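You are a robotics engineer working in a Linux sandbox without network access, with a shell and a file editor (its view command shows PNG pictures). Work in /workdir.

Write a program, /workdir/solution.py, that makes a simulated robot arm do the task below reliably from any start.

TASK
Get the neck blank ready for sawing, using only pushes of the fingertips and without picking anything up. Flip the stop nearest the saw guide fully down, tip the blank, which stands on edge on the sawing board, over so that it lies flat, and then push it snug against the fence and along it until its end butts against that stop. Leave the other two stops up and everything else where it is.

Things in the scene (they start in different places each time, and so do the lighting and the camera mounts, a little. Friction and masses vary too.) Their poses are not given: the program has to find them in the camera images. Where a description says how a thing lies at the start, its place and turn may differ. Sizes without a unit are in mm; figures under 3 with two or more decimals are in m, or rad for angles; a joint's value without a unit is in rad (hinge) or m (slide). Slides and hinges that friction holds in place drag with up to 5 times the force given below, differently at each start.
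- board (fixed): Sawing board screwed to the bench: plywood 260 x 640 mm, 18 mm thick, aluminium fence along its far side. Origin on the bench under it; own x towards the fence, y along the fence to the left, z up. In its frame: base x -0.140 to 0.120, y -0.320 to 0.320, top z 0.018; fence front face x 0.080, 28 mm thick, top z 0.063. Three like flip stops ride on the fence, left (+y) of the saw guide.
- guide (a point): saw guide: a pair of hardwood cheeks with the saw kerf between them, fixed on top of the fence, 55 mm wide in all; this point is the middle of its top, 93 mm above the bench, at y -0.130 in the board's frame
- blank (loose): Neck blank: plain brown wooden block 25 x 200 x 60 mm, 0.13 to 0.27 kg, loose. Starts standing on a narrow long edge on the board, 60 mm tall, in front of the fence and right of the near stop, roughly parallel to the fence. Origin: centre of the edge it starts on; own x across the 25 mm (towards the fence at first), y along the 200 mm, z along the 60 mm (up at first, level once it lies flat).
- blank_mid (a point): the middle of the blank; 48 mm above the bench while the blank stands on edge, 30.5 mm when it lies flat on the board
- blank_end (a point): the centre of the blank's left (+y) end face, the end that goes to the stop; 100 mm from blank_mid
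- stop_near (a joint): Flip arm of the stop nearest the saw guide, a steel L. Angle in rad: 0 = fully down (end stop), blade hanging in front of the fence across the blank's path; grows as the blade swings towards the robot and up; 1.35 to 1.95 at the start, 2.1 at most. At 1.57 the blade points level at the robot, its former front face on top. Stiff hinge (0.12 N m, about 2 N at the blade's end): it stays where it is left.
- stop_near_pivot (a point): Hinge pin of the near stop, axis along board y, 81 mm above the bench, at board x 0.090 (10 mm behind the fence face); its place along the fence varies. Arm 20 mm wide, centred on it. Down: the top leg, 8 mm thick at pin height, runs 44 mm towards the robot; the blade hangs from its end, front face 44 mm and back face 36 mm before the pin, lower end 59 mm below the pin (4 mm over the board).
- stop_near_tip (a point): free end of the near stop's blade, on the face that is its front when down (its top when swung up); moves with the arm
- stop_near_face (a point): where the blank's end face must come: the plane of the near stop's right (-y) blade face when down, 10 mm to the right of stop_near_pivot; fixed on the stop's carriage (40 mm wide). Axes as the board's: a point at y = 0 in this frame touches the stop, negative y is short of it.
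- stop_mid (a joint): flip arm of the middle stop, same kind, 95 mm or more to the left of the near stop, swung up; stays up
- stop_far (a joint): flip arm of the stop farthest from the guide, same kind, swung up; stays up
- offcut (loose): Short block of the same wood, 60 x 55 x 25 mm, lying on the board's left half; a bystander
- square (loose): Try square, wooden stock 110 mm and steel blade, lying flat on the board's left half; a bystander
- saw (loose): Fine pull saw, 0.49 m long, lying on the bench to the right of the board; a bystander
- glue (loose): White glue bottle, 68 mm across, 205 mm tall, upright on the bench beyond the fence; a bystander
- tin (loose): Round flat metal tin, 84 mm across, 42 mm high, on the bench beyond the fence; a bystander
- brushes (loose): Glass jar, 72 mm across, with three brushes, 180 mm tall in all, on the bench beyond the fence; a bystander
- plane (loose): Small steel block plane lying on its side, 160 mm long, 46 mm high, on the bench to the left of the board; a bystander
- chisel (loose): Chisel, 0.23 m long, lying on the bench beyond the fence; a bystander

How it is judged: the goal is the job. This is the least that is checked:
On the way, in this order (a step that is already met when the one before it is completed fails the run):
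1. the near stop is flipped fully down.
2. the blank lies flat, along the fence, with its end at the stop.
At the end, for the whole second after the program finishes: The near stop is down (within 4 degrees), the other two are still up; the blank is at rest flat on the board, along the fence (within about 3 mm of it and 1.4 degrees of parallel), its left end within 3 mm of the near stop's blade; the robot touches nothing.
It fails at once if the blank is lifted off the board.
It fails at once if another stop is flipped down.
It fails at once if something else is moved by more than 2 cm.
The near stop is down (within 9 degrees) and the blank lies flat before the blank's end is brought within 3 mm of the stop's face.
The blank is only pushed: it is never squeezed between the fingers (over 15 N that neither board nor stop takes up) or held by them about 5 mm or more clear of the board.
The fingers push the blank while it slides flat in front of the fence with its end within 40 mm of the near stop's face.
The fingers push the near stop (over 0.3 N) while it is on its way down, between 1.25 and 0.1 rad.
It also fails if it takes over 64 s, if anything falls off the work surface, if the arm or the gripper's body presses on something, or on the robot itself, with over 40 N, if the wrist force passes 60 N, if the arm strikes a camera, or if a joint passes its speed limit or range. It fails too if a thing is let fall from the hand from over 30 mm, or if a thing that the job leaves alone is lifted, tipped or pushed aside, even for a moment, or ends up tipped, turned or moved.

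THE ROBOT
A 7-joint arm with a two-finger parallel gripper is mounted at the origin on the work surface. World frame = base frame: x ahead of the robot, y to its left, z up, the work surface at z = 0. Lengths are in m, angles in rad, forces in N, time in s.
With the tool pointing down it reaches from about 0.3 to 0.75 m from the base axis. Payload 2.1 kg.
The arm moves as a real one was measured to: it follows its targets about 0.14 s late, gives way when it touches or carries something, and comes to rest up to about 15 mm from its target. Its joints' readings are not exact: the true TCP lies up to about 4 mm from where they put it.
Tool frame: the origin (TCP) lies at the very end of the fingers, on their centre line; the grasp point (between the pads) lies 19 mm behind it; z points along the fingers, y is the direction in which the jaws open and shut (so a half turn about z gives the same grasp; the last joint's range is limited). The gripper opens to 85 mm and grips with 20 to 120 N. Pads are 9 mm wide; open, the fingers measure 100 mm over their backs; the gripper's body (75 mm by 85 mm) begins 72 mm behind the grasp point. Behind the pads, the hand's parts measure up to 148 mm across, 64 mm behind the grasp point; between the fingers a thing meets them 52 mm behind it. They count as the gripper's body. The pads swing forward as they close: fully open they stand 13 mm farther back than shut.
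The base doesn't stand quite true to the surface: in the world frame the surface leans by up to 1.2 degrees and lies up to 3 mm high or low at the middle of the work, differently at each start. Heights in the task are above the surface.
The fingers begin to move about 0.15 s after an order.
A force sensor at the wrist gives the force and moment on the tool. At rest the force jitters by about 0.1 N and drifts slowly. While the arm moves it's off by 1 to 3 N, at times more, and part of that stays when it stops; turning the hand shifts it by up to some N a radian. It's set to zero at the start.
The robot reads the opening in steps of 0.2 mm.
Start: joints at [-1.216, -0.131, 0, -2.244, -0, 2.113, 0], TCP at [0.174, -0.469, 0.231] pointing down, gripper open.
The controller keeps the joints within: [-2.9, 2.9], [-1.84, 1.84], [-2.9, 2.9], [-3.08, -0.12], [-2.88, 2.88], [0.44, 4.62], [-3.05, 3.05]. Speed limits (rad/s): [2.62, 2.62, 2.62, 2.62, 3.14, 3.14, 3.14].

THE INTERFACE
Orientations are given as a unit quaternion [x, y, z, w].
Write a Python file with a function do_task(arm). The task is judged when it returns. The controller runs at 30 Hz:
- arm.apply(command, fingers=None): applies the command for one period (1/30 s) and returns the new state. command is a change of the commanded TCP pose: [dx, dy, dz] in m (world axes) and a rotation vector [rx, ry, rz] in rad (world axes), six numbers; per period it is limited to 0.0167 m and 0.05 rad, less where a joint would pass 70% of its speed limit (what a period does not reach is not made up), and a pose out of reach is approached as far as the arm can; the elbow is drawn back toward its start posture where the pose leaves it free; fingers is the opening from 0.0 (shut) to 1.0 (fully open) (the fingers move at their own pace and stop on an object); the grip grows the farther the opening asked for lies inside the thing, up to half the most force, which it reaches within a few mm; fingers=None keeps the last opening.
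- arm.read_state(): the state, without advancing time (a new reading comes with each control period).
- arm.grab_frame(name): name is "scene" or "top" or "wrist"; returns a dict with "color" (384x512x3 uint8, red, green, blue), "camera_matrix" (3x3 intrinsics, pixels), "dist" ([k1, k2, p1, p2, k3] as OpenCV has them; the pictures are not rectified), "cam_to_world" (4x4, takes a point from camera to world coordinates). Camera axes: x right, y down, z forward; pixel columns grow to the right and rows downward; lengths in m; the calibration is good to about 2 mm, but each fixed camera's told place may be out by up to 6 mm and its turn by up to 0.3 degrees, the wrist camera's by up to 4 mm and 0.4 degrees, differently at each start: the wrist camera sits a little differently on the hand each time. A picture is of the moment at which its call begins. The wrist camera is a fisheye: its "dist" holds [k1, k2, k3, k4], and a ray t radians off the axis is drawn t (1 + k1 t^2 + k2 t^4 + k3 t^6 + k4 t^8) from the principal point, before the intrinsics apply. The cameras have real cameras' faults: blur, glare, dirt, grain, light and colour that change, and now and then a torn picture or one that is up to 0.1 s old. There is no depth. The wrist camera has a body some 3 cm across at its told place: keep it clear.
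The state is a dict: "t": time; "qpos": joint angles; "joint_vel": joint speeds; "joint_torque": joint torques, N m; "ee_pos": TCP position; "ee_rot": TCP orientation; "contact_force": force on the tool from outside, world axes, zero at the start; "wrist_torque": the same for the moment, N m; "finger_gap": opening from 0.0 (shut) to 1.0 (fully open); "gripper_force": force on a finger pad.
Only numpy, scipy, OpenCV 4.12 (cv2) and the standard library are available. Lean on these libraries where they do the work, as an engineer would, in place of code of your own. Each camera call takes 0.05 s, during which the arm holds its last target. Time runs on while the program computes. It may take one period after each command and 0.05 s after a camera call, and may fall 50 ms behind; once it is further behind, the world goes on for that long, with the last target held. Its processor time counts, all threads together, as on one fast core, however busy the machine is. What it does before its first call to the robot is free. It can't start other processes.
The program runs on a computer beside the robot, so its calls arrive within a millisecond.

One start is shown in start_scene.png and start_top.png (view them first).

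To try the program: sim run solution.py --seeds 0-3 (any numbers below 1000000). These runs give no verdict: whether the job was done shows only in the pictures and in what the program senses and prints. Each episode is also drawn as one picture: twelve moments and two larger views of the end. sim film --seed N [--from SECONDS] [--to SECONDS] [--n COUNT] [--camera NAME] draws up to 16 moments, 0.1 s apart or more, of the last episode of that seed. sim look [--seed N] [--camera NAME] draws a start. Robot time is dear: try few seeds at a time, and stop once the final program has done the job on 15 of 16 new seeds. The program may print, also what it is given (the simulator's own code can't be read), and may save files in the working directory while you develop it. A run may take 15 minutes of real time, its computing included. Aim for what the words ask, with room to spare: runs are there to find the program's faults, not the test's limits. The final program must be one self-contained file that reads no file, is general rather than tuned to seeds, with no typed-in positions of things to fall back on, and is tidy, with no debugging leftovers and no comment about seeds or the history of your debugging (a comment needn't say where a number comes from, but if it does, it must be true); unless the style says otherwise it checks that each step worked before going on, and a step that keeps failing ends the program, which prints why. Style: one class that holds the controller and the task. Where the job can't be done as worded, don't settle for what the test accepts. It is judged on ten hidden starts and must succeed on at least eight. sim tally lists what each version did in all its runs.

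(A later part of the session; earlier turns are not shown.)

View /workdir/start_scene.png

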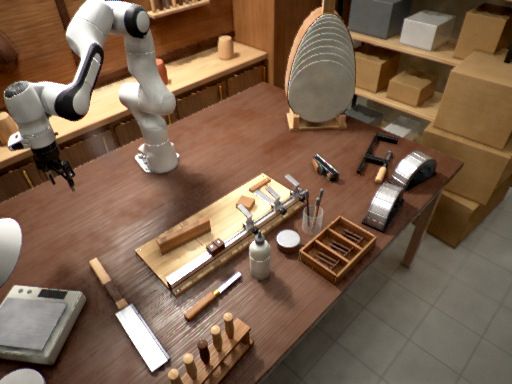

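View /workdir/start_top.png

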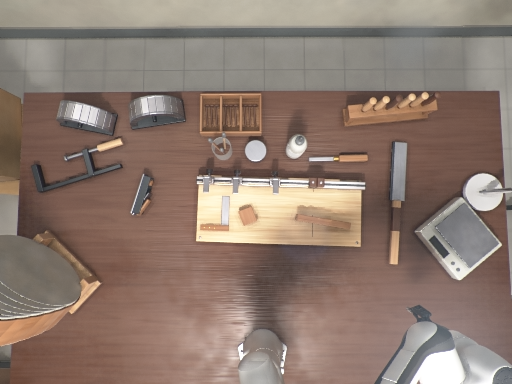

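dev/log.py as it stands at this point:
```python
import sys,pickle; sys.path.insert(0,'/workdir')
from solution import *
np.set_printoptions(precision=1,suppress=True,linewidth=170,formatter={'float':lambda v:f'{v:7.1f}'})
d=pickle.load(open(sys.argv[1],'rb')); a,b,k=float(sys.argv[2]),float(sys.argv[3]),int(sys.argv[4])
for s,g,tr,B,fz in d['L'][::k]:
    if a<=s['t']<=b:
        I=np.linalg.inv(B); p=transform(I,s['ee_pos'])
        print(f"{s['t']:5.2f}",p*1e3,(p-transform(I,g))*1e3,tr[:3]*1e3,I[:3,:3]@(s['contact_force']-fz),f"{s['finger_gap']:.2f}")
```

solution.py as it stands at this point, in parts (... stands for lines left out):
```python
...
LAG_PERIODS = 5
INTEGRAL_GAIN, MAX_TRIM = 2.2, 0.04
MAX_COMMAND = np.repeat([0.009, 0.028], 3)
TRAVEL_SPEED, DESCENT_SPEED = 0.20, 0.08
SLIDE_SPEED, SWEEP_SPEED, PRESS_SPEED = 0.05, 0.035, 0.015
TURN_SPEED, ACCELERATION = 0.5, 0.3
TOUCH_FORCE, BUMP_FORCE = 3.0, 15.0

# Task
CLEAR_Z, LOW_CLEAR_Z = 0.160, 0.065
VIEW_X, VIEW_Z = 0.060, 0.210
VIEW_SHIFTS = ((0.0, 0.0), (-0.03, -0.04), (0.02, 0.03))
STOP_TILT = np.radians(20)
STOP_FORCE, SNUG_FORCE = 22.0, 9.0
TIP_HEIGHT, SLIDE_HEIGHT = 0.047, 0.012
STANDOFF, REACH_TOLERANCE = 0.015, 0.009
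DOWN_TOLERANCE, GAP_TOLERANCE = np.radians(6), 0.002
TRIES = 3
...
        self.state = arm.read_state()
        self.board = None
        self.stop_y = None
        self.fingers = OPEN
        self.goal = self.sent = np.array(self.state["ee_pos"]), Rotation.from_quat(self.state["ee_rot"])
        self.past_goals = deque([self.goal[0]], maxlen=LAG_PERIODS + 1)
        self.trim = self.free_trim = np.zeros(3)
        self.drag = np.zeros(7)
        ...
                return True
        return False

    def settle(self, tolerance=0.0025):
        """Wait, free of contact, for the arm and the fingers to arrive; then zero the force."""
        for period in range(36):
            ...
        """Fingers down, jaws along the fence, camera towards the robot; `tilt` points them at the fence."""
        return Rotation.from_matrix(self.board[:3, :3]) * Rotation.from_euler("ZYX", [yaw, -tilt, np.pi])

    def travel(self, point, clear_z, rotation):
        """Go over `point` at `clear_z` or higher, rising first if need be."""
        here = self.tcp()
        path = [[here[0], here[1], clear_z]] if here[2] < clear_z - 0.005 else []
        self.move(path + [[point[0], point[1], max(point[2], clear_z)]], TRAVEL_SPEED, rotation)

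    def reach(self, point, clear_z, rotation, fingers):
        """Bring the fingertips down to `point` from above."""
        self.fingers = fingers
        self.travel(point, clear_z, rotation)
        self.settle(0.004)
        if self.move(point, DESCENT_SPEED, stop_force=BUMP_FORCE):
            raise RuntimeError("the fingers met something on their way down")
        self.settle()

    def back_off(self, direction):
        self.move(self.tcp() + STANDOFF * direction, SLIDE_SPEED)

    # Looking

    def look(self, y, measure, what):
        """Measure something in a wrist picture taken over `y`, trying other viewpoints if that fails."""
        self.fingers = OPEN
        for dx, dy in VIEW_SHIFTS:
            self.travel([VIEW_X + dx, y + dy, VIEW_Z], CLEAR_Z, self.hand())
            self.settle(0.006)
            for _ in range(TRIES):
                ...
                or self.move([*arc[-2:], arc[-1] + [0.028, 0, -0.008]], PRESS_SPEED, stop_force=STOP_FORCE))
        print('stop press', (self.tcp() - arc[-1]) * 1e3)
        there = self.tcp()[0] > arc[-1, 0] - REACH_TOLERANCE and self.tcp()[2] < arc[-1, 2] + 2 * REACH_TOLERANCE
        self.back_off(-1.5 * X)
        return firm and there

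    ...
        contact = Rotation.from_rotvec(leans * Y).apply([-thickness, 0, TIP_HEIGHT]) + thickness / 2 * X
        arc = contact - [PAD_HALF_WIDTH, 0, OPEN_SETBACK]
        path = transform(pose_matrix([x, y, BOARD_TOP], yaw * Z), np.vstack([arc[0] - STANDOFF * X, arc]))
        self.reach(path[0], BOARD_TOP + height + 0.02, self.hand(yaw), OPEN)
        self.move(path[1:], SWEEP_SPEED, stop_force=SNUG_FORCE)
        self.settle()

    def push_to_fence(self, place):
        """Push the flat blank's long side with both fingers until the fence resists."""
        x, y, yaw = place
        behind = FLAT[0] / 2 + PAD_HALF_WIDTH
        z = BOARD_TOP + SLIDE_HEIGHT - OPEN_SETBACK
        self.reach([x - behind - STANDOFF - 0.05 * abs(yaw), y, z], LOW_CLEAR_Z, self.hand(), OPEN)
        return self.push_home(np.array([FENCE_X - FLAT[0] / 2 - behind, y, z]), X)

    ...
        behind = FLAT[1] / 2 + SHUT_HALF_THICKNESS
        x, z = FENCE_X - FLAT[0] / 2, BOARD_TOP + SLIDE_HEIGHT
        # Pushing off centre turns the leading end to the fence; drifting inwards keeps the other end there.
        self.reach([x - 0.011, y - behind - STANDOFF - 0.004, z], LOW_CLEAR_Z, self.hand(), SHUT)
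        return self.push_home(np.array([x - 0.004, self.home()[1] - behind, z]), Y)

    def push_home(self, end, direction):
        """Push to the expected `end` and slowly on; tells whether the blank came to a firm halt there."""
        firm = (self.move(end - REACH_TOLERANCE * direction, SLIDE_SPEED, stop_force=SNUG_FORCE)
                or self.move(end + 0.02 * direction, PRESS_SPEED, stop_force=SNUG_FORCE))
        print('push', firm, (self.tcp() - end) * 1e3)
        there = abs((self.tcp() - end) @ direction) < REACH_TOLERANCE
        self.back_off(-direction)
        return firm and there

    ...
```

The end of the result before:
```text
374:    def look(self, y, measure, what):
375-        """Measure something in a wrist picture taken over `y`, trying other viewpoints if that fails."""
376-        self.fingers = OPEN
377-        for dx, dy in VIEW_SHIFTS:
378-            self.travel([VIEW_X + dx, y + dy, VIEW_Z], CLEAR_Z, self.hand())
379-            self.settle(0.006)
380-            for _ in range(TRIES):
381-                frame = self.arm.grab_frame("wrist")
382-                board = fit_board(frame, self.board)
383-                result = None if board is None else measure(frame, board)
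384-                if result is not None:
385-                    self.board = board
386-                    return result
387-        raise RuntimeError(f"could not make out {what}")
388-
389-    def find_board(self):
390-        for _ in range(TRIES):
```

```bash
cd /workdir; python3 - <<'E'
s=open('solution.py').read()
a=s.index('    def travel('); b=s.index('    # Looking')
s=s[:a]+'''    def reach(self, point, clear_z, rotation, fingers):
        """Go over `point` at `clear_z` and bring the fingertips down to it."""
        self.fingers = fingers
        self.move([point[0], point[1], clear_z], TRAVEL_SPEED, rotation)
        self.settle(0.004)
        if self.move(point, DESCENT_SPEED, stop_force=BUMP_FORCE):
            self.move([point[0], point[1], clear_z], DESCENT_SPEED)
            raise RuntimeError("the fingers met something on their way down")
        self.settle(0.0025)

    def retreat(self, direction, clear_z):
        """Back away from what was pushed along `direction`, then rise."""
        x, y, z = self.tcp() - RETREAT * direction
        self.move([[x, y, z], [x, y, clear_z]], RETREAT_SPEED)

'''+s[b:]
s=s.replace("def settle(self, tolerance=0.0025)","def settle(self, tolerance)")
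s=s.replace('''        self.fingers = OPEN
        for dx, dy in VIEW_SHIFTS:
            self.travel([VIEW_X + dx, y + dy, VIEW_Z], CLEAR_Z, self.hand())''','''        for dx, dy in VIEW_SHIFTS:
            self.move([VIEW_X + dx, y + dy, VIEW_Z], TRAVEL_SPEED, self.hand())''')
s=s.replace("self.back_off(-1.5 * X)","self.retreat(X, ABOVE_STOPS)").replace("self.back_off(-direction)","self.retreat(direction, ABOVE_FLAT)")
s=s.replace("LOW_CLEAR_Z, self","ABOVE_FLAT, self").replace("BOARD_TOP + height + 0.02, self","ABOVE_STANDING, self")
s=s.replace('''stop_force=SNUG_FORCE)
        self.settle()
''','''stop_force=SNUG_FORCE)
        self.retreat(X / 2, ABOVE_STANDING)
''')
s=s.replace("CLEAR_Z, LOW_CLEAR_Z = 0.160, 0.065","ABOVE_STOPS, ABOVE_STANDING, ABOVE_FLAT = 0.150, 0.090, 0.062")
s=s.replace("STANDOFF, REACH_TOLERANCE = 0.015, 0.009","STANDOFF, RETREAT, REACH_TOLERANCE = 0.015, 0.018, 0.009")
s=s.replace("TRAVEL_SPEED, DESCENT_SPEED = 0.20, 0.08","TRAVEL_SPEED, RETREAT_SPEED, DESCENT_SPEED = 0.20, 0.12, 0.08")
open('solution.py','w').write(s)
E
rm data/r_*; cat solution.py dev/wrap.py > dev/run.py; sim run dev/run.py --seeds 1;  python3 dev/log.py data/r_0.478*.pkl 5 60 5
```

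```text
seed 1: ran (52.48 s, 0.49 s of it while the program computed)
  peaks (forces smoothed over 0.04 s; joint_speed as a share of its limit): {'wrist_N': 21.63, 'joint_speed': 0.32}
  printed:
    stop 0.019000000000000086 1.6000000000000003
    stop press [-1.265 -0.095 -4.024]
    after True 0.0
    standing [-0.052 -0.171 -0.073]
    push True [-5.379 -0.082 -0.221]
    push True [-0.131  5.412  0.417]
    push True [-5.124 -0.246 -0.089]
    gaps -1.1044376594185266 0.28490936934801037 -0.07626552411146069
    Done: the stop is down and the blank lies against it and the fence.
    /workdir/data/r_0.478_0.042.pkl
seed 1 drawn, picture: /workdir/pics/film_6_1.png
1 run
 5.08 [   52.3  -111.0   208.4] [    1.7    -0.8    -0.7] [   -2.0    -1.7     4.3] [   -0.0     0.1    -0.0] 1.00
 5.24 [   50.1  -109.9   209.2] [   -0.9    -4.2     0.1] [   -2.3    -1.6     4.4] [   -0.0     0.3    -0.4] 1.00
 5.41 [   49.5  -103.7   209.8] [   -2.9   -14.2     0.6] [   -1.9    -1.6     4.3] [   -0.8    -1.2    -1.0] 1.00
 5.58 [   51.5   -85.8   209.7] [   -3.3   -24.3     0.2] [   -1.4    -1.4     4.0] [    1.3    -0.8    -0.3] 1.00
 5.74 [   54.7   -55.6   209.5] [   -2.6   -24.6    -0.2] [   -1.0    -0.9     3.9] [   -0.3     0.9    -0.6] 1.00
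 5.91 [   56.9   -23.2   209.5] [   -2.3   -13.7    -0.5] [   -0.8    -1.2     4.0] [   -0.9     1.8    -0.9] 1.00
 6.08 [   58.0    -3.3   210.5] [   -1.9    -2.3     0.5] [   -0.2    -2.3     4.0] [    0.1    -0.2     0.9] 1.00
 6.24 [   61.3     1.9   211.2] [    1.3     1.9     1.2] [    0.1    -3.4     3.6] [    0.0     0.7     0.5] 1.00
 6.41 [   61.8    -0.8   209.3] [    1.8    -0.8    -0.7] [   -0.5    -4.0     3.5] [    0.2     0.2     0.1] 1.00
 6.58 [   61.4    -2.8   208.9] [    1.4    -2.8    -1.1] [   -1.2    -3.3     3.8] [   -0.2     0.0     0.3] 1.00
 6.74 [   59.7    -1.4   208.9] [   -0.3    -1.4    -1.1] [   -1.6    -2.5     4.3] [   -0.1    -0.6     0.2] 1.00
 6.91 [   59.2     0.1   210.5] [   -0.8     0.1     0.5] [   -1.4    -2.2     4.4] [   -0.3    -0.0    -0.1] 1.00
 7.28 [   58.8    -0.8   209.6] [   -0.7    -0.2     0.7] [   -1.1    -2.2     4.2] [    0.2    -0.4    -0.1] 1.00
 7.45 [   58.8    -0.9   209.5] [   -0.8    -1.0     2.4] [   -0.8    -2.1     4.0] [    0.4    -0.3     0.3] 0.87
 7.62 [   58.9     0.3   205.9] [   -1.1    -3.4     9.6] [   -0.5    -1.9     3.8] [   -0.6    -0.4    -0.1] 0.58
 7.78 [   60.5     4.7   193.4] [   -0.4    -6.1    17.9] [   -0.4    -1.9     3.8] [   -0.5    -1.7     1.6] 0.29
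 7.95 [   61.3    12.2   171.7] [   -0.3    -4.5    14.0] [   -0.6    -1.8     3.4] [    1.3     0.2     0.9] 0.01
 8.12 [   61.1    18.6   152.3] [   -0.8    -0.2     0.8] [   -0.6    -2.0     3.8] [    0.3     0.5    -0.4] 0.00
 8.28 [   60.9    20.2   146.0] [   -1.0     1.2    -5.0] [   -0.2    -2.4     5.4] [   -0.4     0.3    -0.5] 0.00
 8.45 [   63.3    18.7   148.1] [    1.4    -0.3    -2.9] [   -0.0    -2.6     7.1] [    0.6    -0.1    -0.5] 0.00
 8.62 [   64.8    17.5   152.7] [    2.9    -1.5     2.4] [   -0.9    -2.4     7.5] [    0.1     0.4    -0.4] 0.00
 8.78 [   63.2    18.1   152.9] [    1.4    -0.9     9.3] [   -2.0    -2.0     6.4] [    0.5    -0.2     0.2] 0.00
 8.95 [   60.5    19.0   145.2] [   -1.4    -0.0     4.3] [   -2.1    -1.9     5.2] [   -0.4     0.1    -0.4] 0.00
 9.12 [   59.8    19.2   139.8] [   -2.1     0.2    -1.2] [   -1.4    -1.8     4.8] [    0.1    -0.1     0.2] 0.00
 9.28 [   60.7    18.9   139.5] [   -1.2    -0.1    -1.5] [   -0.6    -1.8     5.4] [    0.3     0.1     0.2] 0.00
 9.45 [   63.2    18.8   141.1] [    1.7    -0.2     1.9] [   -0.7    -1.7     5.6] [   -0.5     0.1    -0.2] 0.00
 9.62 [   62.7    18.7   139.3] [    2.5    -0.3     5.7] [   -1.2    -1.7     5.5] [   -0.3     0.1     0.5] 0.00
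 9.78 [   60.3    18.6   134.4] [    1.5    -0.4     6.5] [   -1.6    -1.6     4.9] [   -0.1    -0.5     0.9] 0.00
 9.95 [   57.6    18.6   128.0] [    2.5    -0.4     4.0] [   -1.6    -1.4     4.3] [   -0.3     0.0    -0.3] 0.00
10.12 [   55.9    18.6   126.8] [    5.6    -0.4     6.1] [   -1.6    -1.3     3.6] [    0.6    -0.2     3.6] -0.00
10.28 [   55.6    18.8   126.8] [    9.8    -0.2     9.9] [   -2.9    -1.3     1.9] [    2.6    -0.4     4.8] -0.00
10.45 [   53.6    18.8   125.2] [   11.8    -0.2    12.5] [   -5.8    -1.6    -1.0] [    2.0     0.4     6.7] -0.00
10.62 [   47.0    19.0   119.0] [    8.8     0.0    10.8] [   -8.6    -1.9    -4.1] [    2.0     0.2     5.7] -0.00
10.78 [   40.2    19.1   111.4] [    5.0     0.1     8.2] [  -10.3    -2.1    -6.3] [    1.1     2.0     5.4] -0.00
10.95 [   33.3    18.9   103.2] [    0.6    -0.1     5.3] [  -10.7    -2.2    -7.4] [    0.4     1.0     6.6] -0.00
11.12 [   27.9    18.6    95.6] [   -2.7    -0.4     3.1] [   -9.7    -2.0    -7.4] [   -0.6    -0.0     5.6] -0.00
11.28 [   25.5    18.6    89.0] [   -3.7    -0.4     2.2] [   -8.0    -1.7    -6.8] [   -1.1     0.7     5.5] -0.00
11.45 [   25.0    18.8    82.2] [   -3.3    -0.2     1.2] [   -6.4    -1.3    -5.8] [   -1.6    -0.3     4.6] -0.00
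11.62 [   24.9    18.8    76.4] [   -3.0    -0.2     1.1] [   -5.0    -1.1    -4.5] [   -3.0     0.2     4.6] -0.00
11.78 [   24.8    18.8    71.2] [   -3.3    -0.2     1.8] [   -3.9    -0.9    -3.3] [   -1.9     0.4     4.4] -0.00
11.95 [   25.1    18.8    66.2] [   -3.7    -0.2     2.5] [   -2.7    -0.7    -2.4] [   -2.6    -0.1     5.1] -0.00
12.12 [   25.8    18.8    60.8] [   -4.3    -0.2     2.8] [   -1.6    -0.5    -1.7] [   -2.8     0.4     3.9] -0.00
12.28 [   27.4    18.9    55.4] [   -4.5    -0.1     2.9] [   -0.4    -0.3    -1.1] [   -3.3    -0.1     3.8] -0.00
12.45 [   29.2    18.9    49.6] [   -5.0    -0.1     2.5] [    0.7    -0.1    -0.5] [   -3.5     0.0     4.4] -0.00
12.62 [   31.6    19.0    44.0] [   -5.2    -0.0     1.8] [    1.8     0.1     0.2] [   -3.6     0.0     4.1] -0.00
12.78 [   33.2    19.1    38.8] [   -4.1     0.1    -2.6] [    3.0     0.2     1.0] [   -4.4    -0.2     3.4] -0.00
12.95 [   34.3    19.0    36.5] [   -3.9     0.0    -3.5] [    4.4     0.4     2.4] [   -5.0     0.5     2.9] -0.00
13.12 [   35.6    19.0    35.0] [   -4.0    -0.0    -2.9] [    5.5     0.5     4.1] [   -5.3     1.1     2.1] -0.00
13.28 [   37.0    18.9    33.8] [   -4.1    -0.1    -2.1] [    6.6     0.6     5.7] [   -5.3     1.6     1.5] -0.00
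13.45 [   38.4    18.9    32.4] [   -4.7    -0.1    -2.2] [    7.6     0.8     6.9] [   -6.2     0.3     1.2] -0.00
13.62 [   40.0    19.0    31.1] [   -5.5    -0.0    -2.8] [    8.8     1.0     8.1] [   -8.1     0.6     2.3] -0.00
13.78 [   40.2    19.0    30.9] [   -7.7    -0.0    -2.4] [   10.4     1.2     9.2] [  -13.0     0.4     8.0] -0.00
13.95 [   40.3    19.0    30.9] [  -10.0    -0.0    -1.6] [   12.9     1.5    10.2] [  -15.8     0.6     9.8] -0.00
14.12 [   40.5    18.9    31.0] [  -12.2    -0.1    -0.9] [   16.1     1.9    10.8] [  -18.2     0.3    11.4] -0.00
14.28 [   40.2    18.8    30.8] [   -0.2    -0.1    -0.2] [   -1.7    -1.3     3.4] [  -13.5     1.6     9.9] -0.00
14.45 [   39.0    19.0    30.4] [    4.0     0.1    -0.6] [   -1.5    -1.3     3.5] [   -1.5     1.0     0.5] 0.00
14.62 [   31.0    16.7    28.9] [    8.5    -2.2    -6.3] [   -0.9    -1.0     3.9] [   -0.6     0.3     0.4] 0.00
14.78 [   23.0    16.6    35.1] [    0.5    -2.3   -20.2] [   -1.1    -0.1     4.6] [   -0.9    -0.5    -0.5] 0.00
14.95 [   23.5    15.6    55.9] [    1.0    -3.4   -19.5] [   -1.3     0.9     6.3] [   -1.8    -0.9    -0.5] 0.00
15.12 [   24.6    15.8    81.5] [    2.1    -3.2   -14.1] [   -2.1     2.0     6.8] [   -1.4    -0.1     0.4] 0.00
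15.28 [   23.5    17.9   103.8] [    1.0    -1.0   -11.9] [   -2.9     2.8     5.6] [   -1.0     0.9     0.3] 0.00
15.45 [   22.0    20.1   122.3] [   -0.5     1.2   -13.1] [   -3.0     2.8     4.2] [   -1.9    -0.0     0.8] 0.00
15.62 [   22.6    20.0   139.7] [    0.1     1.1    -8.2] [   -2.8     2.3     3.6] [   -1.3    -0.1     0.8] 0.00
15.78 [   22.8    19.6   151.4] [    0.3     0.7     1.4] [   -2.9     2.0     3.1] [   -1.0    -0.0     0.2] 0.00
15.95 [   22.8    19.6   153.5] [    0.2     0.7     3.4] [   -3.0     1.7     2.0] [   -0.9    -0.1     0.8] 0.00
16.12 [   22.1    19.6   151.1] [   -1.7     0.7    -0.9] [   -3.0     1.4     0.9] [   -1.6    -0.4     0.1] 0.00
16.28 [   21.4    19.2   148.6] [   -6.9     0.3   -10.6] [   -2.4     1.3     1.4] [   -1.3     0.2    -0.4] 0.00
16.45 [   24.3    18.0   156.1] [  -11.7    -0.9   -15.5] [   -0.9     1.5     3.3] [   -1.2     0.5    -0.5] 0.00
16.62 [   32.0    17.0   173.8] [  -12.8    -1.9   -11.8] [    1.1     2.3     4.6] [    0.2    -0.6     0.2] 0.00
16.78 [   42.5    17.4   192.9] [  -10.4    -1.5    -5.8] [    2.9     3.2     4.0] [   -0.6     0.8     0.2] 0.00
16.95 [   53.8    18.6   205.1] [   -4.3    -0.4    -1.9] [    3.8     3.7     2.2] [   -0.1    -0.3     2.1] 0.00
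17.12 [   63.5    19.5   208.0] [    3.6     0.5    -1.8] [    3.2     3.6     1.2] [    0.5     0.1    -0.1] 0.00
17.28 [   66.4    19.7   206.1] [    6.4     0.7    -3.9] [    1.0     3.1     1.8] [    0.1    -0.3    -0.3] 0.00
17.45 [   63.3    19.7   207.0] [    3.3     0.7    -3.0] [   -0.9     2.6     3.2] [   -0.1     0.2     0.3] 0.00
17.67 [   60.4    19.6   209.6] [    0.2     0.6    -0.1] [   -1.6     2.3     4.0] [   -0.4    -0.2     0.3] 0.00
17.83 [   59.5    19.6   210.3] [   -0.7     1.7     0.6] [   -1.5     2.1     3.9] [   -0.3     0.2     0.3] 0.00
18.00 [   59.3    18.6   210.1] [   -0.9     9.5     0.4] [   -1.2     1.8     3.7] [   -0.2     0.6     0.4] 0.00
18.17 [   59.3     8.4   210.0] [   -0.8    21.8     0.3] [   -0.8     1.1     3.6] [   -0.7     1.2     0.5] 0.00
18.33 [   58.5   -17.4   209.9] [   -1.6    28.0     0.1] [   -0.3     0.2     3.5] [    2.0     0.8    -0.1] 0.00
18.50 [   60.3   -53.0   210.3] [    0.3    26.0     0.4] [    0.3    -0.1     3.4] [   -1.1     0.4     1.7] 0.00
18.67 [   62.1   -88.2   209.2] [    2.1    20.0    -0.7] [   -0.3     0.5     3.3] [    0.2    -1.1     0.3] 0.00
18.83 [   61.9  -115.5   208.2] [    1.9     9.6    -1.8] [   -1.1     1.5     3.8] [   -0.6    -0.1     0.8] 0.00
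19.00 [   61.6  -129.1   208.4] [    1.6     0.7    -1.6] [   -1.9     2.3     4.4] [   -0.4    -0.4    -0.3] 0.00
19.17 [   61.3  -130.9   208.8] [    1.3    -0.9    -1.2] [   -2.5     2.9     4.9] [   -0.5    -0.5     0.4] 0.00
19.33 [   61.3  -129.4   209.6] [    1.3     0.6    -0.4] [   -3.0     3.0     5.3] [   -0.3    -0.4     0.2] 0.00
19.62 [   60.1  -128.1   213.3] [   -0.2     2.0     2.8] [   -3.1     2.4     4.7] [   -0.4     0.5     0.5] 0.02
19.78 [   56.7  -128.6   211.1] [    1.3     2.8     4.6] [   -2.4     1.8     4.0] [    0.6    -0.7     0.8] 0.30
19.95 [   51.7  -131.0   205.0] [   10.9     4.3    10.7] [   -1.3     1.4     3.8] [    0.5     0.6     0.8] 0.60
20.12 [   39.3  -136.1   191.0] [   21.0     5.2    15.6] [   -1.3     1.2     3.7] [   -0.6     1.4     0.8] 0.89
20.28 [   17.6  -142.6   170.7] [   24.2     5.4    16.1] [   -2.5     1.0     3.8] [   -0.4     1.2     0.3] 1.00
20.45 [   -9.2  -149.5   149.3] [   22.2     5.2    15.5] [   -3.9     0.8     4.1] [    1.7     0.9    -1.9] 1.00
20.62 [  -36.6  -156.1   129.1] [   18.9     5.1    15.5] [   -4.3     0.8     4.5] [   -1.3    -0.9    -1.1] 1.00
20.78 [  -61.8  -161.6   110.5] [   12.2     4.5    12.3] [   -4.0     0.8     4.5] [   -0.4    -0.5     0.7] 1.00
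20.95 [  -79.9  -164.8    96.6] [    2.4     3.5     5.5] [   -3.0     0.4     4.3] [   -0.9    -0.8    -0.8] 1.00
21.12 [  -86.8  -166.1    90.3] [   -3.1     2.6     0.3] [   -1.6    -0.2     4.2] [   -0.5     0.4    -0.3] 1.00
21.28 [  -85.5  -167.6    90.0] [   -1.8     1.1     0.0] [   -0.3    -0.8     4.3] [    0.3     0.2    -0.3] 1.00
21.45 [  -82.5  -169.4    90.6] [    1.2    -0.8     0.6] [   -0.1    -0.8     4.2] [    0.3    -0.2     0.6] 1.00
21.62 [  -82.5  -169.6    89.6] [    1.2    -0.9     4.3] [   -0.7    -0.6     4.1] [   -0.0     0.0     0.7] 1.00
21.78 [  -83.5  -169.0    84.1] [    0.2    -0.3    11.8] [   -1.0    -0.4     4.1] [    0.3     0.0     0.8] 1.00
21.95 [  -84.9  -168.2    71.8] [   -1.2     0.5    12.8] [   -0.9    -0.4     3.4] [    0.6     0.4     0.2] 1.00
22.12 [  -85.5  -167.6    57.4] [   -1.8     1.1     5.1] [   -0.3    -0.6     2.8] [    0.8     0.9    -0.7] 1.00
22.28 [  -86.3  -167.5    48.3] [   -2.6     1.2    -3.7] [    0.5    -0.9     3.1] [    0.4     0.1     0.2] 1.00
22.45 [  -83.3  -169.1    49.2] [    0.4    -0.4    -2.8] [    1.2    -1.1     4.6] [    0.5    -0.1     0.2] 1.00
22.62 [  -80.4  -170.4    52.1] [    3.3    -1.7     0.1] [    0.5    -0.7     5.2] [    0.3     0.1     0.3] 1.00
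22.78 [  -81.2  -169.6    54.3] [    2.5    -1.0     2.3] [   -0.8    -0.3     4.7] [    0.3     0.2     0.7] 1.00
22.95 [  -84.3  -168.0    54.2] [   -0.6     0.6     2.2] [   -1.3    -0.3     3.9] [    0.0     0.3     0.7] 1.00
23.12 [  -85.1  -167.7    53.4] [   -4.3     1.2     1.4] [   -0.8    -0.5     3.2] [   -0.7     0.2    -0.5] 1.00
23.28 [  -79.8  -167.9    52.8] [   -4.9     1.4     0.8] [   -0.4    -0.9     2.8] [   -0.9     0.5     0.4] 1.00
23.45 [  -72.2  -168.0    51.9] [   -3.1     1.8    -0.1] [   -0.6    -1.3     2.6] [   -1.0     0.5     0.6] 1.00
23.62 [  -66.4  -168.7    51.5] [   -2.6     1.5    -2.8] [   -1.1    -1.9     2.8] [   -0.5    -0.2     0.2] 1.00
23.78 [  -61.4  -169.5    53.0] [   -3.1     1.0    -3.2] [   -1.6    -2.3     3.3] [   -0.3    -0.3     0.0] 1.00
23.95 [  -56.3  -170.5    55.5] [   -3.7     0.5    -1.9] [   -2.0    -2.5     3.9] [   -0.3     0.8    -0.1] 1.00
24.12 [  -50.8  -171.2    57.8] [   -4.0     0.2    -0.3] [   -2.3    -2.6     4.1] [   -0.5    -0.0    -0.3] 1.00
24.28 [  -45.3  -171.6    58.9] [   -4.3     0.3     0.7] [   -2.5    -2.5     3.9] [    0.0    -0.4     0.1] 1.00
24.45 [  -39.7  -172.0    58.5] [   -4.2     0.2     1.0] [   -2.6    -2.5     3.7] [   -0.2    -0.2     0.4] 1.00
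24.62 [  -35.0  -172.4    57.3] [   -0.4    -0.2    -0.1] [   -2.6    -2.5     3.6] [   -0.2     0.1    -0.7] 1.00
24.78 [  -33.9  -172.5    56.4] [    2.6    -0.2    -1.1] [   -2.7    -2.4     3.8] [    0.2     0.4    -0.2] 1.00
24.95 [  -38.6  -173.2    56.6] [    6.1    -0.8    -4.9] [   -2.8    -2.3     4.2] [    0.3     0.5    -1.0] 1.00
25.12 [  -44.2  -175.5    63.7] [    0.6    -3.2   -15.6] [   -3.1    -1.6     4.2] [    0.3    -0.8    -0.1] 1.00
25.28 [  -44.6  -174.6    80.7] [    0.1    -2.3    -8.3] [   -3.3    -0.5     5.0] [    0.1    -0.3     0.2] 1.00
25.45 [  -43.9  -172.5    94.1] [    0.9    -0.1     4.1] [   -3.5    -0.0     4.7] [   -0.5    -0.4     0.2] 1.00
25.62 [  -43.8  -171.6    95.6] [    0.6     0.6     5.2] [   -4.0    -0.2     2.7] [    0.0     0.2    -0.2] 1.00
25.78 [  -45.5  -170.4    91.8] [   -5.2     0.2    -3.3] [   -3.9    -0.6     1.2] [   -0.8    -0.0    -0.8] 1.00
25.95 [  -40.9  -168.5    93.6] [  -12.8    -2.8   -15.4] [   -3.2    -1.1     1.6] [   -0.6     0.2    -0.1] 1.00
26.12 [  -28.0  -164.7   109.2] [  -18.9    -6.8   -21.6] [   -2.1    -1.3     3.0] [   -0.4    -0.6    -1.7] 1.00
< truncated lines 141-159 >
...    1.1] [   -0.2    -0.5     6.0] [    0.5     0.1     0.5] 1.00
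29.55 [  -59.5  -174.5    62.9] [    2.2    -0.6     5.5] [   -1.1    -0.4     5.6] [    0.7    -0.1     0.5] 1.00
29.72 [  -62.0  -174.1    57.8] [   -0.3    -0.2    13.0] [   -1.6    -0.3     5.1] [    0.8     0.1     1.2] 1.00
29.88 [  -63.9  -173.9    45.5] [   -2.2    -0.0    13.9] [   -1.2    -0.2     3.9] [    0.8    -0.1     0.5] 1.00
30.05 [  -64.3  -173.7    30.1] [   -2.6     0.1    10.3] [   -0.3    -0.1     2.9] [    0.5     0.0     0.9] 1.00
30.22 [  -64.8  -173.1    16.9] [   -3.1     0.7    -0.1] [    0.7    -0.1     2.8] [    0.1     0.2    -0.4] 1.00
30.38 [  -61.3  -174.2    13.5] [    0.4    -0.4    -3.5] [    1.6    -0.2     3.8] [    0.7     0.1     0.2] 1.00
30.55 [  -58.1  -175.3    15.6] [    3.6    -1.4    -1.4] [    0.8     0.0     4.8] [    0.5    -0.1     0.0] 1.00
30.72 [  -58.9  -174.8    18.4] [    2.8    -0.9     1.4] [   -0.6     0.4     4.9] [    0.3     0.2     0.5] 1.00
30.88 [  -61.8  -173.5    19.5] [   -0.2     0.3     2.5] [   -1.2     0.5     4.2] [    0.2    -0.1     0.9] 1.00
31.05 [  -63.2  -173.1    18.9] [   -1.5     0.8     1.9] [   -0.8     0.3     3.4] [    0.5    -0.2     0.2] 1.00
31.22 [  -63.8  -173.0    17.3] [   -2.4     0.8     0.3] [   -0.2     0.1     2.8] [   -0.5     0.4     0.6] 1.00
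31.38 [  -60.1  -173.8    16.4] [   -5.0     0.0    -0.6] [    0.3    -0.1     2.9] [   -1.0     0.0     0.8] 1.00
31.55 [  -51.9  -173.4    16.5] [   -5.2     0.4    -0.5] [   -0.1    -0.2     3.1] [   -0.8     0.1     0.5] 1.00
31.72 [  -44.6  -173.6    16.6] [   -6.2     0.3    -0.4] [   -0.5    -0.4     3.3] [   -1.5    -0.2     0.6] 1.00
31.88 [  -37.4  -174.0    16.6] [   -7.3    -0.1    -0.4] [   -0.5    -0.4     3.5] [   -1.3    -0.2     0.7] 1.00
32.05 [  -29.4  -174.2    16.7] [   -7.7    -0.4    -0.3] [   -0.2    -0.3     3.6] [   -1.3    -0.0    -0.1] 1.00
32.22 [  -21.0  -174.5    16.7] [   -7.5    -0.7    -0.3] [    0.2    -0.1     3.7] [   -2.0    -0.1     0.1] 1.00
32.38 [  -12.4  -174.7    16.8] [   -7.3    -0.8    -0.2] [    0.4     0.3     3.8] [   -0.8     0.5    -0.2] 1.00
32.55 [   -3.7  -174.5    16.8] [   -6.8    -0.6    -0.2] [    0.6     0.6     3.9] [   -1.3     0.2     0.2] 1.00
32.72 [    4.3  -174.1    16.7] [   -2.2    -0.3    -0.3] [    0.6     0.7     4.0] [   -1.3    -0.1     1.1] 1.00
32.88 [    7.9  -174.1    16.7] [    0.6    -0.3    -0.3] [    0.5     0.8     4.1] [   -1.2     0.5     1.4] 1.00
33.05 [    8.7  -174.2    16.7] [   -1.0    -0.4    -0.3] [   -0.1     0.9     4.2] [   -1.4     0.2     1.1] 1.00
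33.22 [   10.2  -174.2    16.7] [   -2.0    -0.3    -0.3] [   -0.3     1.0     4.3] [   -2.4     0.1     1.4] 1.00
33.38 [   10.2  -174.1    16.8] [   -4.5    -0.3    -0.2] [    0.1     1.1     4.4] [   -3.5    -0.2     1.3] 1.00
33.55 [   10.2  -174.0    16.8] [   -7.0    -0.2    -0.2] [    1.3     1.4     4.4] [   -4.9     0.1     1.8] 1.00
33.72 [   10.2  -174.0    16.8] [   -9.5    -0.2    -0.2] [    3.5     1.7     4.5] [   -6.5    -0.5     2.6] 1.00
33.88 [   10.1  -173.9    16.8] [  -12.1    -0.1    -0.2] [    6.6     2.1     4.5] [   -9.5    -1.0     3.1] 1.00
34.05 [    9.6  -173.9    16.3] [    0.5     0.0    -0.5] [   -0.2     1.0     4.3] [   -5.1    -0.6     5.1] 1.00
34.22 [    8.7  -173.5    16.8] [    9.5     0.4     0.0] [   -0.1     1.0     4.5] [   -0.5    -0.6    -0.2] 1.00
34.38 [   -1.2  -171.7    17.4] [    6.7     2.2   -11.0] [   -0.5     0.5     4.5] [   -1.4    -0.6    -1.4] 1.00
34.55 [   -7.2  -172.3    29.2] [    0.7     1.6   -18.6] [   -1.4    -0.4     4.7] [    0.4     0.3    -0.1] 1.00
34.72 [   -7.5  -173.4    50.7] [    0.4     0.5    -9.4] [   -1.5    -0.8     5.6] [   -0.5    -0.7     0.4] 1.00
34.88 [   -7.1  -173.9    66.5] [    0.8     0.0     4.5] [   -1.7    -0.9     4.9] [   -0.2    -1.1     0.2] 1.00
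35.05 [   -7.9  -173.6    67.2] [   -0.1     0.5     5.2] [   -2.1    -1.0     2.6] [    0.1    -0.4     0.3] 1.00
35.22 [   -9.6  -173.3    61.5] [   -3.4     5.2    -0.5] [   -1.7    -1.2     1.5] [   -1.0    -0.1    -0.2] 0.76
35.38 [   -5.9  -179.5    59.4] [   -5.6    14.9    -2.6] [   -1.0    -1.5     2.2] [    0.5     1.8    -0.3] 0.46
35.55 [    1.1  -197.8    61.3] [   -8.7    23.9    -0.7] [   -0.9    -2.0     2.9] [    0.5     0.5    -0.0] 0.17
35.72 [   10.2  -227.2    64.0] [  -11.2    25.9     2.0] [   -0.5    -2.4     2.8] [   -0.2    -0.1     1.6] 0.00
35.88 [   20.8  -260.0    64.6] [  -10.6    20.4     2.6] [    0.3    -2.3     1.8] [   -0.4     0.3     0.7] 0.00
36.05 [   31.2  -286.9    62.2] [   -6.1     9.4     0.2] [    1.2    -1.7     1.1] [   -0.1    -0.3    -0.2] 0.00
36.22 [   38.9  -301.4    58.7] [   -0.1    -0.8    -3.3] [    1.3    -0.6     1.6] [   -0.2    -0.3    -0.8] 0.00
36.38 [   41.3  -303.8    57.9] [    2.3    -3.0    -4.1] [    0.5     0.6     3.0] [   -0.1    -0.2     0.5] 0.00
36.55 [   40.1  -302.6    60.7] [    1.1    -1.8    -1.3] [   -0.3     1.5     4.2] [   -0.3     0.5    -0.1] 0.00
36.72 [   38.8  -300.9    63.2] [   -0.2    -0.0     1.2] [   -0.5     1.8     4.3] [    0.2    -0.1     0.1] 0.00
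36.88 [   38.1  -299.6    62.9] [   -0.9     1.2     5.5] [   -0.3     1.7     3.7] [   -0.3    -0.5     0.4] 0.00
37.05 [   38.0  -299.2    56.5] [   -1.0     1.6    11.8] [    0.1     1.2     3.4] [   -0.9    -0.1     0.7] 0.00
37.22 [   38.2  -299.4    42.6] [   -0.8     1.4     9.8] [    0.5     0.6     2.9] [    0.3    -0.5     0.2] 0.00
37.38 [   37.7  -299.4    28.8] [   -1.3     1.5    -1.2] [    0.9     0.2     3.0] [    0.9     1.5     0.1] 0.00
37.55 [   38.1  -300.0    25.0] [   -0.9     0.9    -5.0] [    1.6    -0.3     4.6] [    0.3     0.5    -0.4] 0.00
37.72 [   42.1  -302.5    29.1] [    3.1    -1.6    -0.9] [    1.2    -0.3     5.8] [    1.0     0.4    -0.1] 0.00
37.88 [   42.0  -302.5    32.1] [    3.0    -1.7     2.1] [   -0.1     0.3     5.7] [    0.7    -0.4     0.5] 0.00
38.05 [   39.2  -300.8    32.7] [    0.2     0.0     2.7] [   -0.8     0.5     4.8] [    0.1     0.3     0.2] 0.00
38.22 [   37.7  -299.7    31.8] [   -1.3     1.1     1.8] [   -0.6     0.4     3.9] [    0.2    -0.2    -0.3] 0.00
38.38 [   37.8  -299.0    31.5] [   -1.5    -3.1     1.5] [   -0.1    -0.0     3.3] [    0.5    -0.6     0.4] 0.00
38.55 [   39.1  -293.8    30.2] [   -0.9    -6.2     0.2] [    0.3    -0.4     2.9] [    1.2     0.1    -0.7] 0.00
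38.72 [   40.4  -285.8    29.3] [   -0.2    -6.5    -0.7] [    0.4    -0.5     3.0] [   -0.1    -0.3     0.5] 0.00
38.88 [   41.5  -277.0    29.4] [    0.2    -6.0    -0.6] [    0.2    -0.7     3.2] [    0.1    -0.2    -0.9] 0.00
39.05 [   41.7  -269.6    29.8] [   -0.1    -6.9    -0.2] [   -0.0    -0.8     3.4] [   -0.2    -0.3    -1.4] -0.00
39.22 [   41.8  -262.3    29.8] [   -0.7    -7.8    -0.2] [   -0.1    -0.6     3.5] [   -0.4    -0.3     0.1] -0.00
39.38 [   41.9  -254.1    29.8] [   -1.3    -8.0    -0.2] [    0.0    -0.1     3.5] [   -0.5    -0.4    -0.5] -0.00
39.55 [   42.1  -245.6    29.9] [   -1.6    -7.7    -0.1] [    0.3     0.4     3.6] [   -0.2    -1.2     0.3] -0.00
39.72 [   42.9  -236.9    30.1] [   -1.5    -7.3     0.1] [    0.6     0.8     3.6] [   -0.4    -0.5    -0.1] -0.00
39.88 [   43.8  -228.4    30.2] [   -1.2    -7.1     0.2] [    0.9     1.0     3.5] [   -0.9    -2.1    -0.3] -0.00
40.05 [   44.7  -220.0    30.3] [   -1.0    -7.1     0.3] [    1.1     1.2     3.4] [   -0.6    -2.4    -0.1] -0.00
40.22 [   45.4  -212.0    30.3] [   -0.6    -3.9     0.3] [    1.3     1.4     3.3] [   -0.1    -0.3    -0.1] -0.00
40.38 [   45.7  -207.4    30.3] [   -0.3     0.3     0.3] [    1.4     1.6     3.2] [   -0.4    -1.2     0.7] -0.00
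40.55 [   45.7  -207.0    30.3] [   -0.3    -1.7     0.3] [    1.5     1.3     3.0] [   -0.2    -1.4     0.0] -0.00
40.72 [   45.7  -205.9    30.3] [   -0.3    -3.1     0.3] [    1.6     1.4     2.9] [   -0.1    -1.6    -0.0] -0.00
40.88 [   45.7  -203.3    30.3] [   -0.3    -3.1     0.3] [    1.7     1.9     2.8] [   -0.9    -1.2     0.8] -0.00
41.05 [   45.7  -200.4    30.3] [   -0.3    -2.6     0.3] [    1.7     2.2     2.7] [   -0.3    -1.1     0.6] -0.00
41.22 [   45.8  -197.6    30.3] [   -0.2    -2.4     0.3] [    1.8     2.4     2.6] [   -0.1    -2.0     0.3] -0.00
41.38 [   45.8  -195.2    30.4] [   -0.2    -2.4     0.4] [    1.8     2.6     2.4] [   -0.9    -1.9     1.3] -0.00
41.55 [   45.8  -194.0    30.4] [   -0.2    -3.8     0.4] [    1.9     2.8     2.3] [   -0.9    -3.3     1.0] -0.00
41.72 [   45.8  -194.0    30.4] [   -0.2    -6.2     0.4] [    1.8     3.8     2.2] [   -1.0    -4.4     0.3] -0.00
41.88 [   45.8  -193.8    30.4] [   -0.2    -8.6     0.4] [    1.7     5.7     2.0] [   -0.9    -6.7     0.3] -0.00
42.05 [   45.9  -193.6    30.4] [   -0.1   -10.9     0.4] [    1.4     8.5     1.9] [   -0.9    -8.5     0.1] -0.00
42.22 [   45.7  -194.2    30.5] [   -0.2    -0.4     0.1] [    1.9     2.7     2.4] [   -0.0    -2.8     0.2] -0.00
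42.38 [   45.9  -194.5    30.6] [    0.0     4.8     0.2] [    1.9     2.9     2.3] [   -0.3    -0.0     0.3] -0.00
42.55 [   48.9  -198.5    30.4] [    3.0    13.1    -4.7] [    1.6     2.6     2.2] [    0.8     1.2     0.2] 0.00
42.72 [   48.7  -208.3    35.9] [    2.8     3.3   -17.9] [    0.6     0.6     2.3] [    0.7    -0.6     0.8] 0.00
42.88 [   47.9  -213.1    51.8] [    2.0    -1.5    -9.7] [   -0.2     0.2     4.1] [    0.5    -0.4    -0.3] 0.00
43.05 [   47.7  -213.3    65.2] [    1.8    -1.7     3.2] [   -1.0     0.7     4.6] [    0.4    -1.2     0.7] 0.00
43.22 [   44.8  -212.1    66.4] [   -0.7    -1.5     4.4] [   -1.4     1.2     2.9] [   -0.1    -0.1     0.5] 0.07
43.38 [   41.9  -209.5    63.0] [   -0.5    -7.2     1.0] [   -0.6     1.3     1.8] [   -0.4    -0.8     0.8] 0.36
43.55 [   40.4  -199.5    59.8] [    6.0   -18.3    -2.2] [    0.4     1.3     1.9] [   -1.5    -0.2     0.2] 0.65
43.72 [   36.0  -176.2    58.3] [   12.8   -24.9    -3.7] [   -0.0     1.5     3.0] [    0.4    -1.0     1.8] 0.95
43.88 [   26.6  -143.3    59.5] [   14.7   -22.0    -2.5] [   -1.7     1.2     4.3] [    0.5    -0.9     0.5] 1.00
44.05 [   13.6  -112.4    62.0] [    9.6   -12.1     0.0] [   -3.5     0.0     4.9] [   -0.2     0.7     1.4] 1.00
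44.22 [    1.9   -94.1    64.1] [    1.0    -2.1     2.1] [   -4.0    -1.5     4.6] [   -0.2    -0.3     0.3] 1.00
44.38 [   -3.5   -90.0    64.5] [   -4.0     1.0     2.5] [   -2.9    -2.4     3.6] [   -0.2     0.0    -0.2] 1.00
44.55 [   -2.2   -90.2    62.8] [   -2.7     0.8     0.8] [   -1.5    -2.7     2.9] [    0.4    -0.2     0.2] 1.00
44.72 [    0.4   -91.1    61.0] [   -0.1    -0.1    -1.0] [   -0.8    -2.8     2.9] [   -0.1    -0.1    -0.6] 1.00
44.88 [    1.4   -91.9    60.3] [    0.9    -0.9    -0.2] [   -1.0    -2.6     3.4] [   -0.1    -0.2     0.1] 1.00
45.05 [    1.7   -92.2    58.7] [    1.2    -1.2     8.6] [   -1.4    -2.3     3.9] [    0.7    -0.4     0.5] 1.00
45.22 [   -0.1   -91.6    49.4] [   -0.6    -0.6    12.5] [   -1.7    -2.0     3.7] [   -0.4    -0.5     0.1] 1.00
45.38 [   -1.8   -90.8    35.0] [   -2.3     0.2    11.1] [   -1.2    -1.8     3.1] [   -0.6     0.1     0.6] 1.00
45.55 [   -2.2   -90.6    20.8] [   -2.7     0.4     3.6] [   -0.3    -1.8     3.0] [    0.2    -0.8    -0.3] 1.00
45.72 [   -1.0   -90.8    13.7] [   -1.5     0.2    -3.3] [    0.7    -1.8     3.7] [   -0.3    -0.3    -0.4] 1.00
45.88 [    3.5   -91.7    14.9] [    3.0    -0.7    -2.1] [    0.6    -1.8     4.9] [    0.0    -0.6    -0.1] 1.00
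46.05 [    3.9   -91.9    17.4] [    3.4    -0.9     0.4] [   -0.7    -1.6     5.3] [    0.3     0.1     0.4] 1.00
46.22 [    1.2   -91.4    19.4] [    0.7    -0.4     2.4] [   -1.7    -1.5     4.9] [   -0.1     0.4     0.5] 1.00
46.38 [   -1.1   -90.9    19.1] [   -1.6     0.1     2.1] [   -1.5    -1.4     3.9] [   -0.3     0.3    -0.3] 1.00
46.55 [   -1.6   -90.8    18.2] [   -2.1     0.2     1.2] [   -0.9    -1.4     3.2] [   -0.3    -0.0     0.8] 1.00
46.72 [   -0.4   -91.0    16.4] [   -2.7     0.0    -0.6] [   -0.1    -1.3     3.1] [    0.2    -0.4    -1.0] 1.00
46.88 [    5.0   -91.5    16.1] [   -1.4    -0.5    -0.9] [   -0.3    -1.3     3.4] [    0.0     0.0    -0.4] 1.00
47.05 [    8.1   -91.4    16.1] [    1.3    -0.4    -0.9] [   -0.9    -1.2     3.7] [    0.2    -0.2    -0.0] 1.00
47.22 [    8.7   -91.2    16.4] [   -0.5    -0.2    -0.6] [   -1.4    -1.1     4.0] [   -0.5     0.0     0.1] 1.00
47.38 [   10.5   -91.2    16.7] [   -1.2    -0.2    -0.3] [   -1.9    -1.1     4.2] [   -1.0    -0.6     0.2] 1.00
47.55 [   10.5   -91.3    16.7] [   -3.8    -0.3    -0.3] [   -1.8    -1.0     4.3] [   -1.5    -0.4     0.3] 1.00
47.72 [   10.5   -91.3    16.7] [   -6.2    -0.3    -0.3] [   -0.8    -0.8     4.4] [   -2.9    -0.3     1.0] 1.00
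47.88 [   10.5   -91.3    16.8] [   -8.8    -0.3    -0.2] [    1.1    -0.5     4.5] [   -4.9    -0.5     1.8] 1.00
48.05 [   10.4   -91.2    16.8] [  -11.3    -0.2    -0.2] [    3.9    -0.0     4.5] [   -6.6    -0.9     2.8] 1.00
48.22 [   10.4   -91.3    16.9] [   -0.0    -0.0     0.0] [   -0.8    -0.8     4.4] [   -8.4    -0.4     3.6] 1.00
48.38 [    9.7   -91.3    16.3] [    1.3    -0.1    -0.6] [   -0.7    -0.8     4.5] [   -3.3     0.6     4.1] 1.00
48.55 [    7.5   -91.4    16.8] [   11.3    -0.1    -0.1] [   -0.6    -0.7     4.6] [    0.9    -0.7    -0.4] 1.00
48.72 [   -4.2   -92.1    18.6] [    3.4    -0.8   -13.8] [   -1.0    -0.6     4.6] [   -0.7    -0.9    -1.6] 1.00
48.88 [   -8.2   -92.4    33.3] [   -0.5    -1.1   -17.8] [   -1.4    -0.3     5.0] [    0.1    -0.7    -0.2] 1.00
49.05 [   -7.9   -92.9    54.8] [   -0.2    -1.6    -6.2] [   -1.3     0.2     5.7] [    0.9    -0.7     1.0] 1.00
49.22 [   -7.1   -93.4    67.8] [    0.5    -2.1     5.8] [   -1.4     0.9     4.6] [    0.4    -0.6     0.4] 1.00
49.38 [   -8.6   -92.9    66.2] [   -1.2    -1.6     3.7] [   -1.7     1.6     2.4] [    0.2    -0.0    -0.1] 1.00
49.55 [   -9.9   -92.1    61.7] [   -5.1     0.7    -6.5] [   -1.1     2.1     1.7] [   -0.1     0.0    -0.9] 1.00
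49.72 [   -4.7   -93.5    68.1] [   -7.8     3.9   -17.4] [   -0.3     2.4     2.4] [    0.3    -1.3    -1.0] 1.00
49.88 [    5.6   -96.9    87.4] [   -9.8     7.5   -25.0] [   -0.1     2.2     3.4] [   -0.1     1.2    -0.6] 1.00
50.05 [   18.7  -104.0   117.6] [  -10.2     8.2   -24.3] [   -0.2     1.4     4.2] [    0.9     0.7    -0.5] 1.00
50.22 [   31.7  -112.2   150.6] [  -10.5     7.6   -20.5] [   -0.3     0.8     4.0] [    0.5    -0.1    -1.8] 1.00
50.38 [   43.7  -120.1   179.9] [   -9.4     5.9   -15.0] [   -0.1     0.3     2.8] [    1.0    -0.3     1.2] 1.00
50.55 [   53.5  -126.3   201.6] [   -5.2     3.0    -5.7] [    0.4    -0.0     1.5] [    0.5    -0.7     0.9] 1.00
50.72 [   61.2  -129.8   208.9] [    1.2     0.2    -1.0] [    0.4    -0.1     0.7] [    0.4    -0.1     0.2] 1.00
50.88 [   62.8  -130.4   207.4] [    2.8    -0.4    -2.6] [   -0.6    -0.1     1.0] [    0.5    -0.1    -0.3] 1.00
```

View /workdir/pics/film_6_1.png

```bash
cd /workdir; python3 - <<'E'
import sys,pickle,glob; sys.path.insert(0,'/workdir')
from solution import *
d=pickle.load(open(glob.glob('data/r_0.478*')[0],'rb')); rows=[]
for n,t,f,B,y in d['F']:
    print(n,round(t,2))
    if n=='wrist' and y is not None:
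        b=fit_board(f,B); k=5
        im=cv2.resize(f['color'][...,::-1],None,fx=k,fy=k,interpolation=cv2.INTER_CUBIC)
        for sy in -.01,.01:
            for u in project(f,b,blade_point(y+sy,0,np.array([-.004,.059]))): cv2.circle(im,tuple(np.round(u*k+2).astype(int)),2,(255,0,0),-1)
        u=project(f,b,np.array([[.06,y,.05]]))[0].astype(int)*k
        rows.append(im[u[1]-200:u[1]+200,u[0]-350:u[0]+250])
cv2.imwrite('m1.png',np.vstack([np.hstack(rows[:2]),np.hstack(rows[-2:])]))
E
```

View /workdir/m1.png

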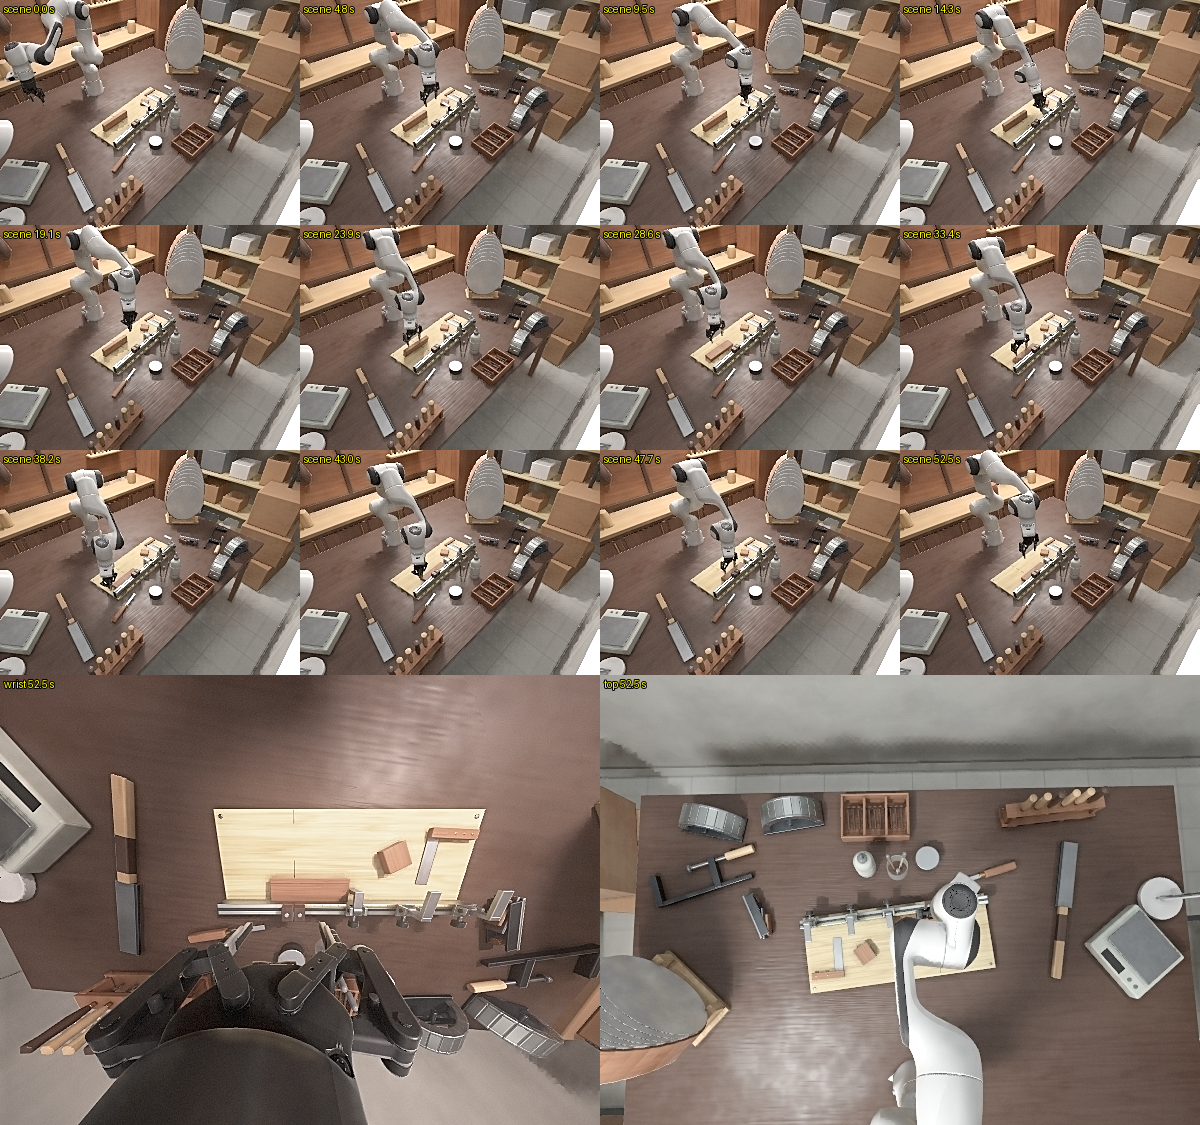

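```text
top 0.05
wrist 4.94
wrist 7.06
wrist 17.63
wrist 19.38
wrist 27.3
wrist 51.07
```

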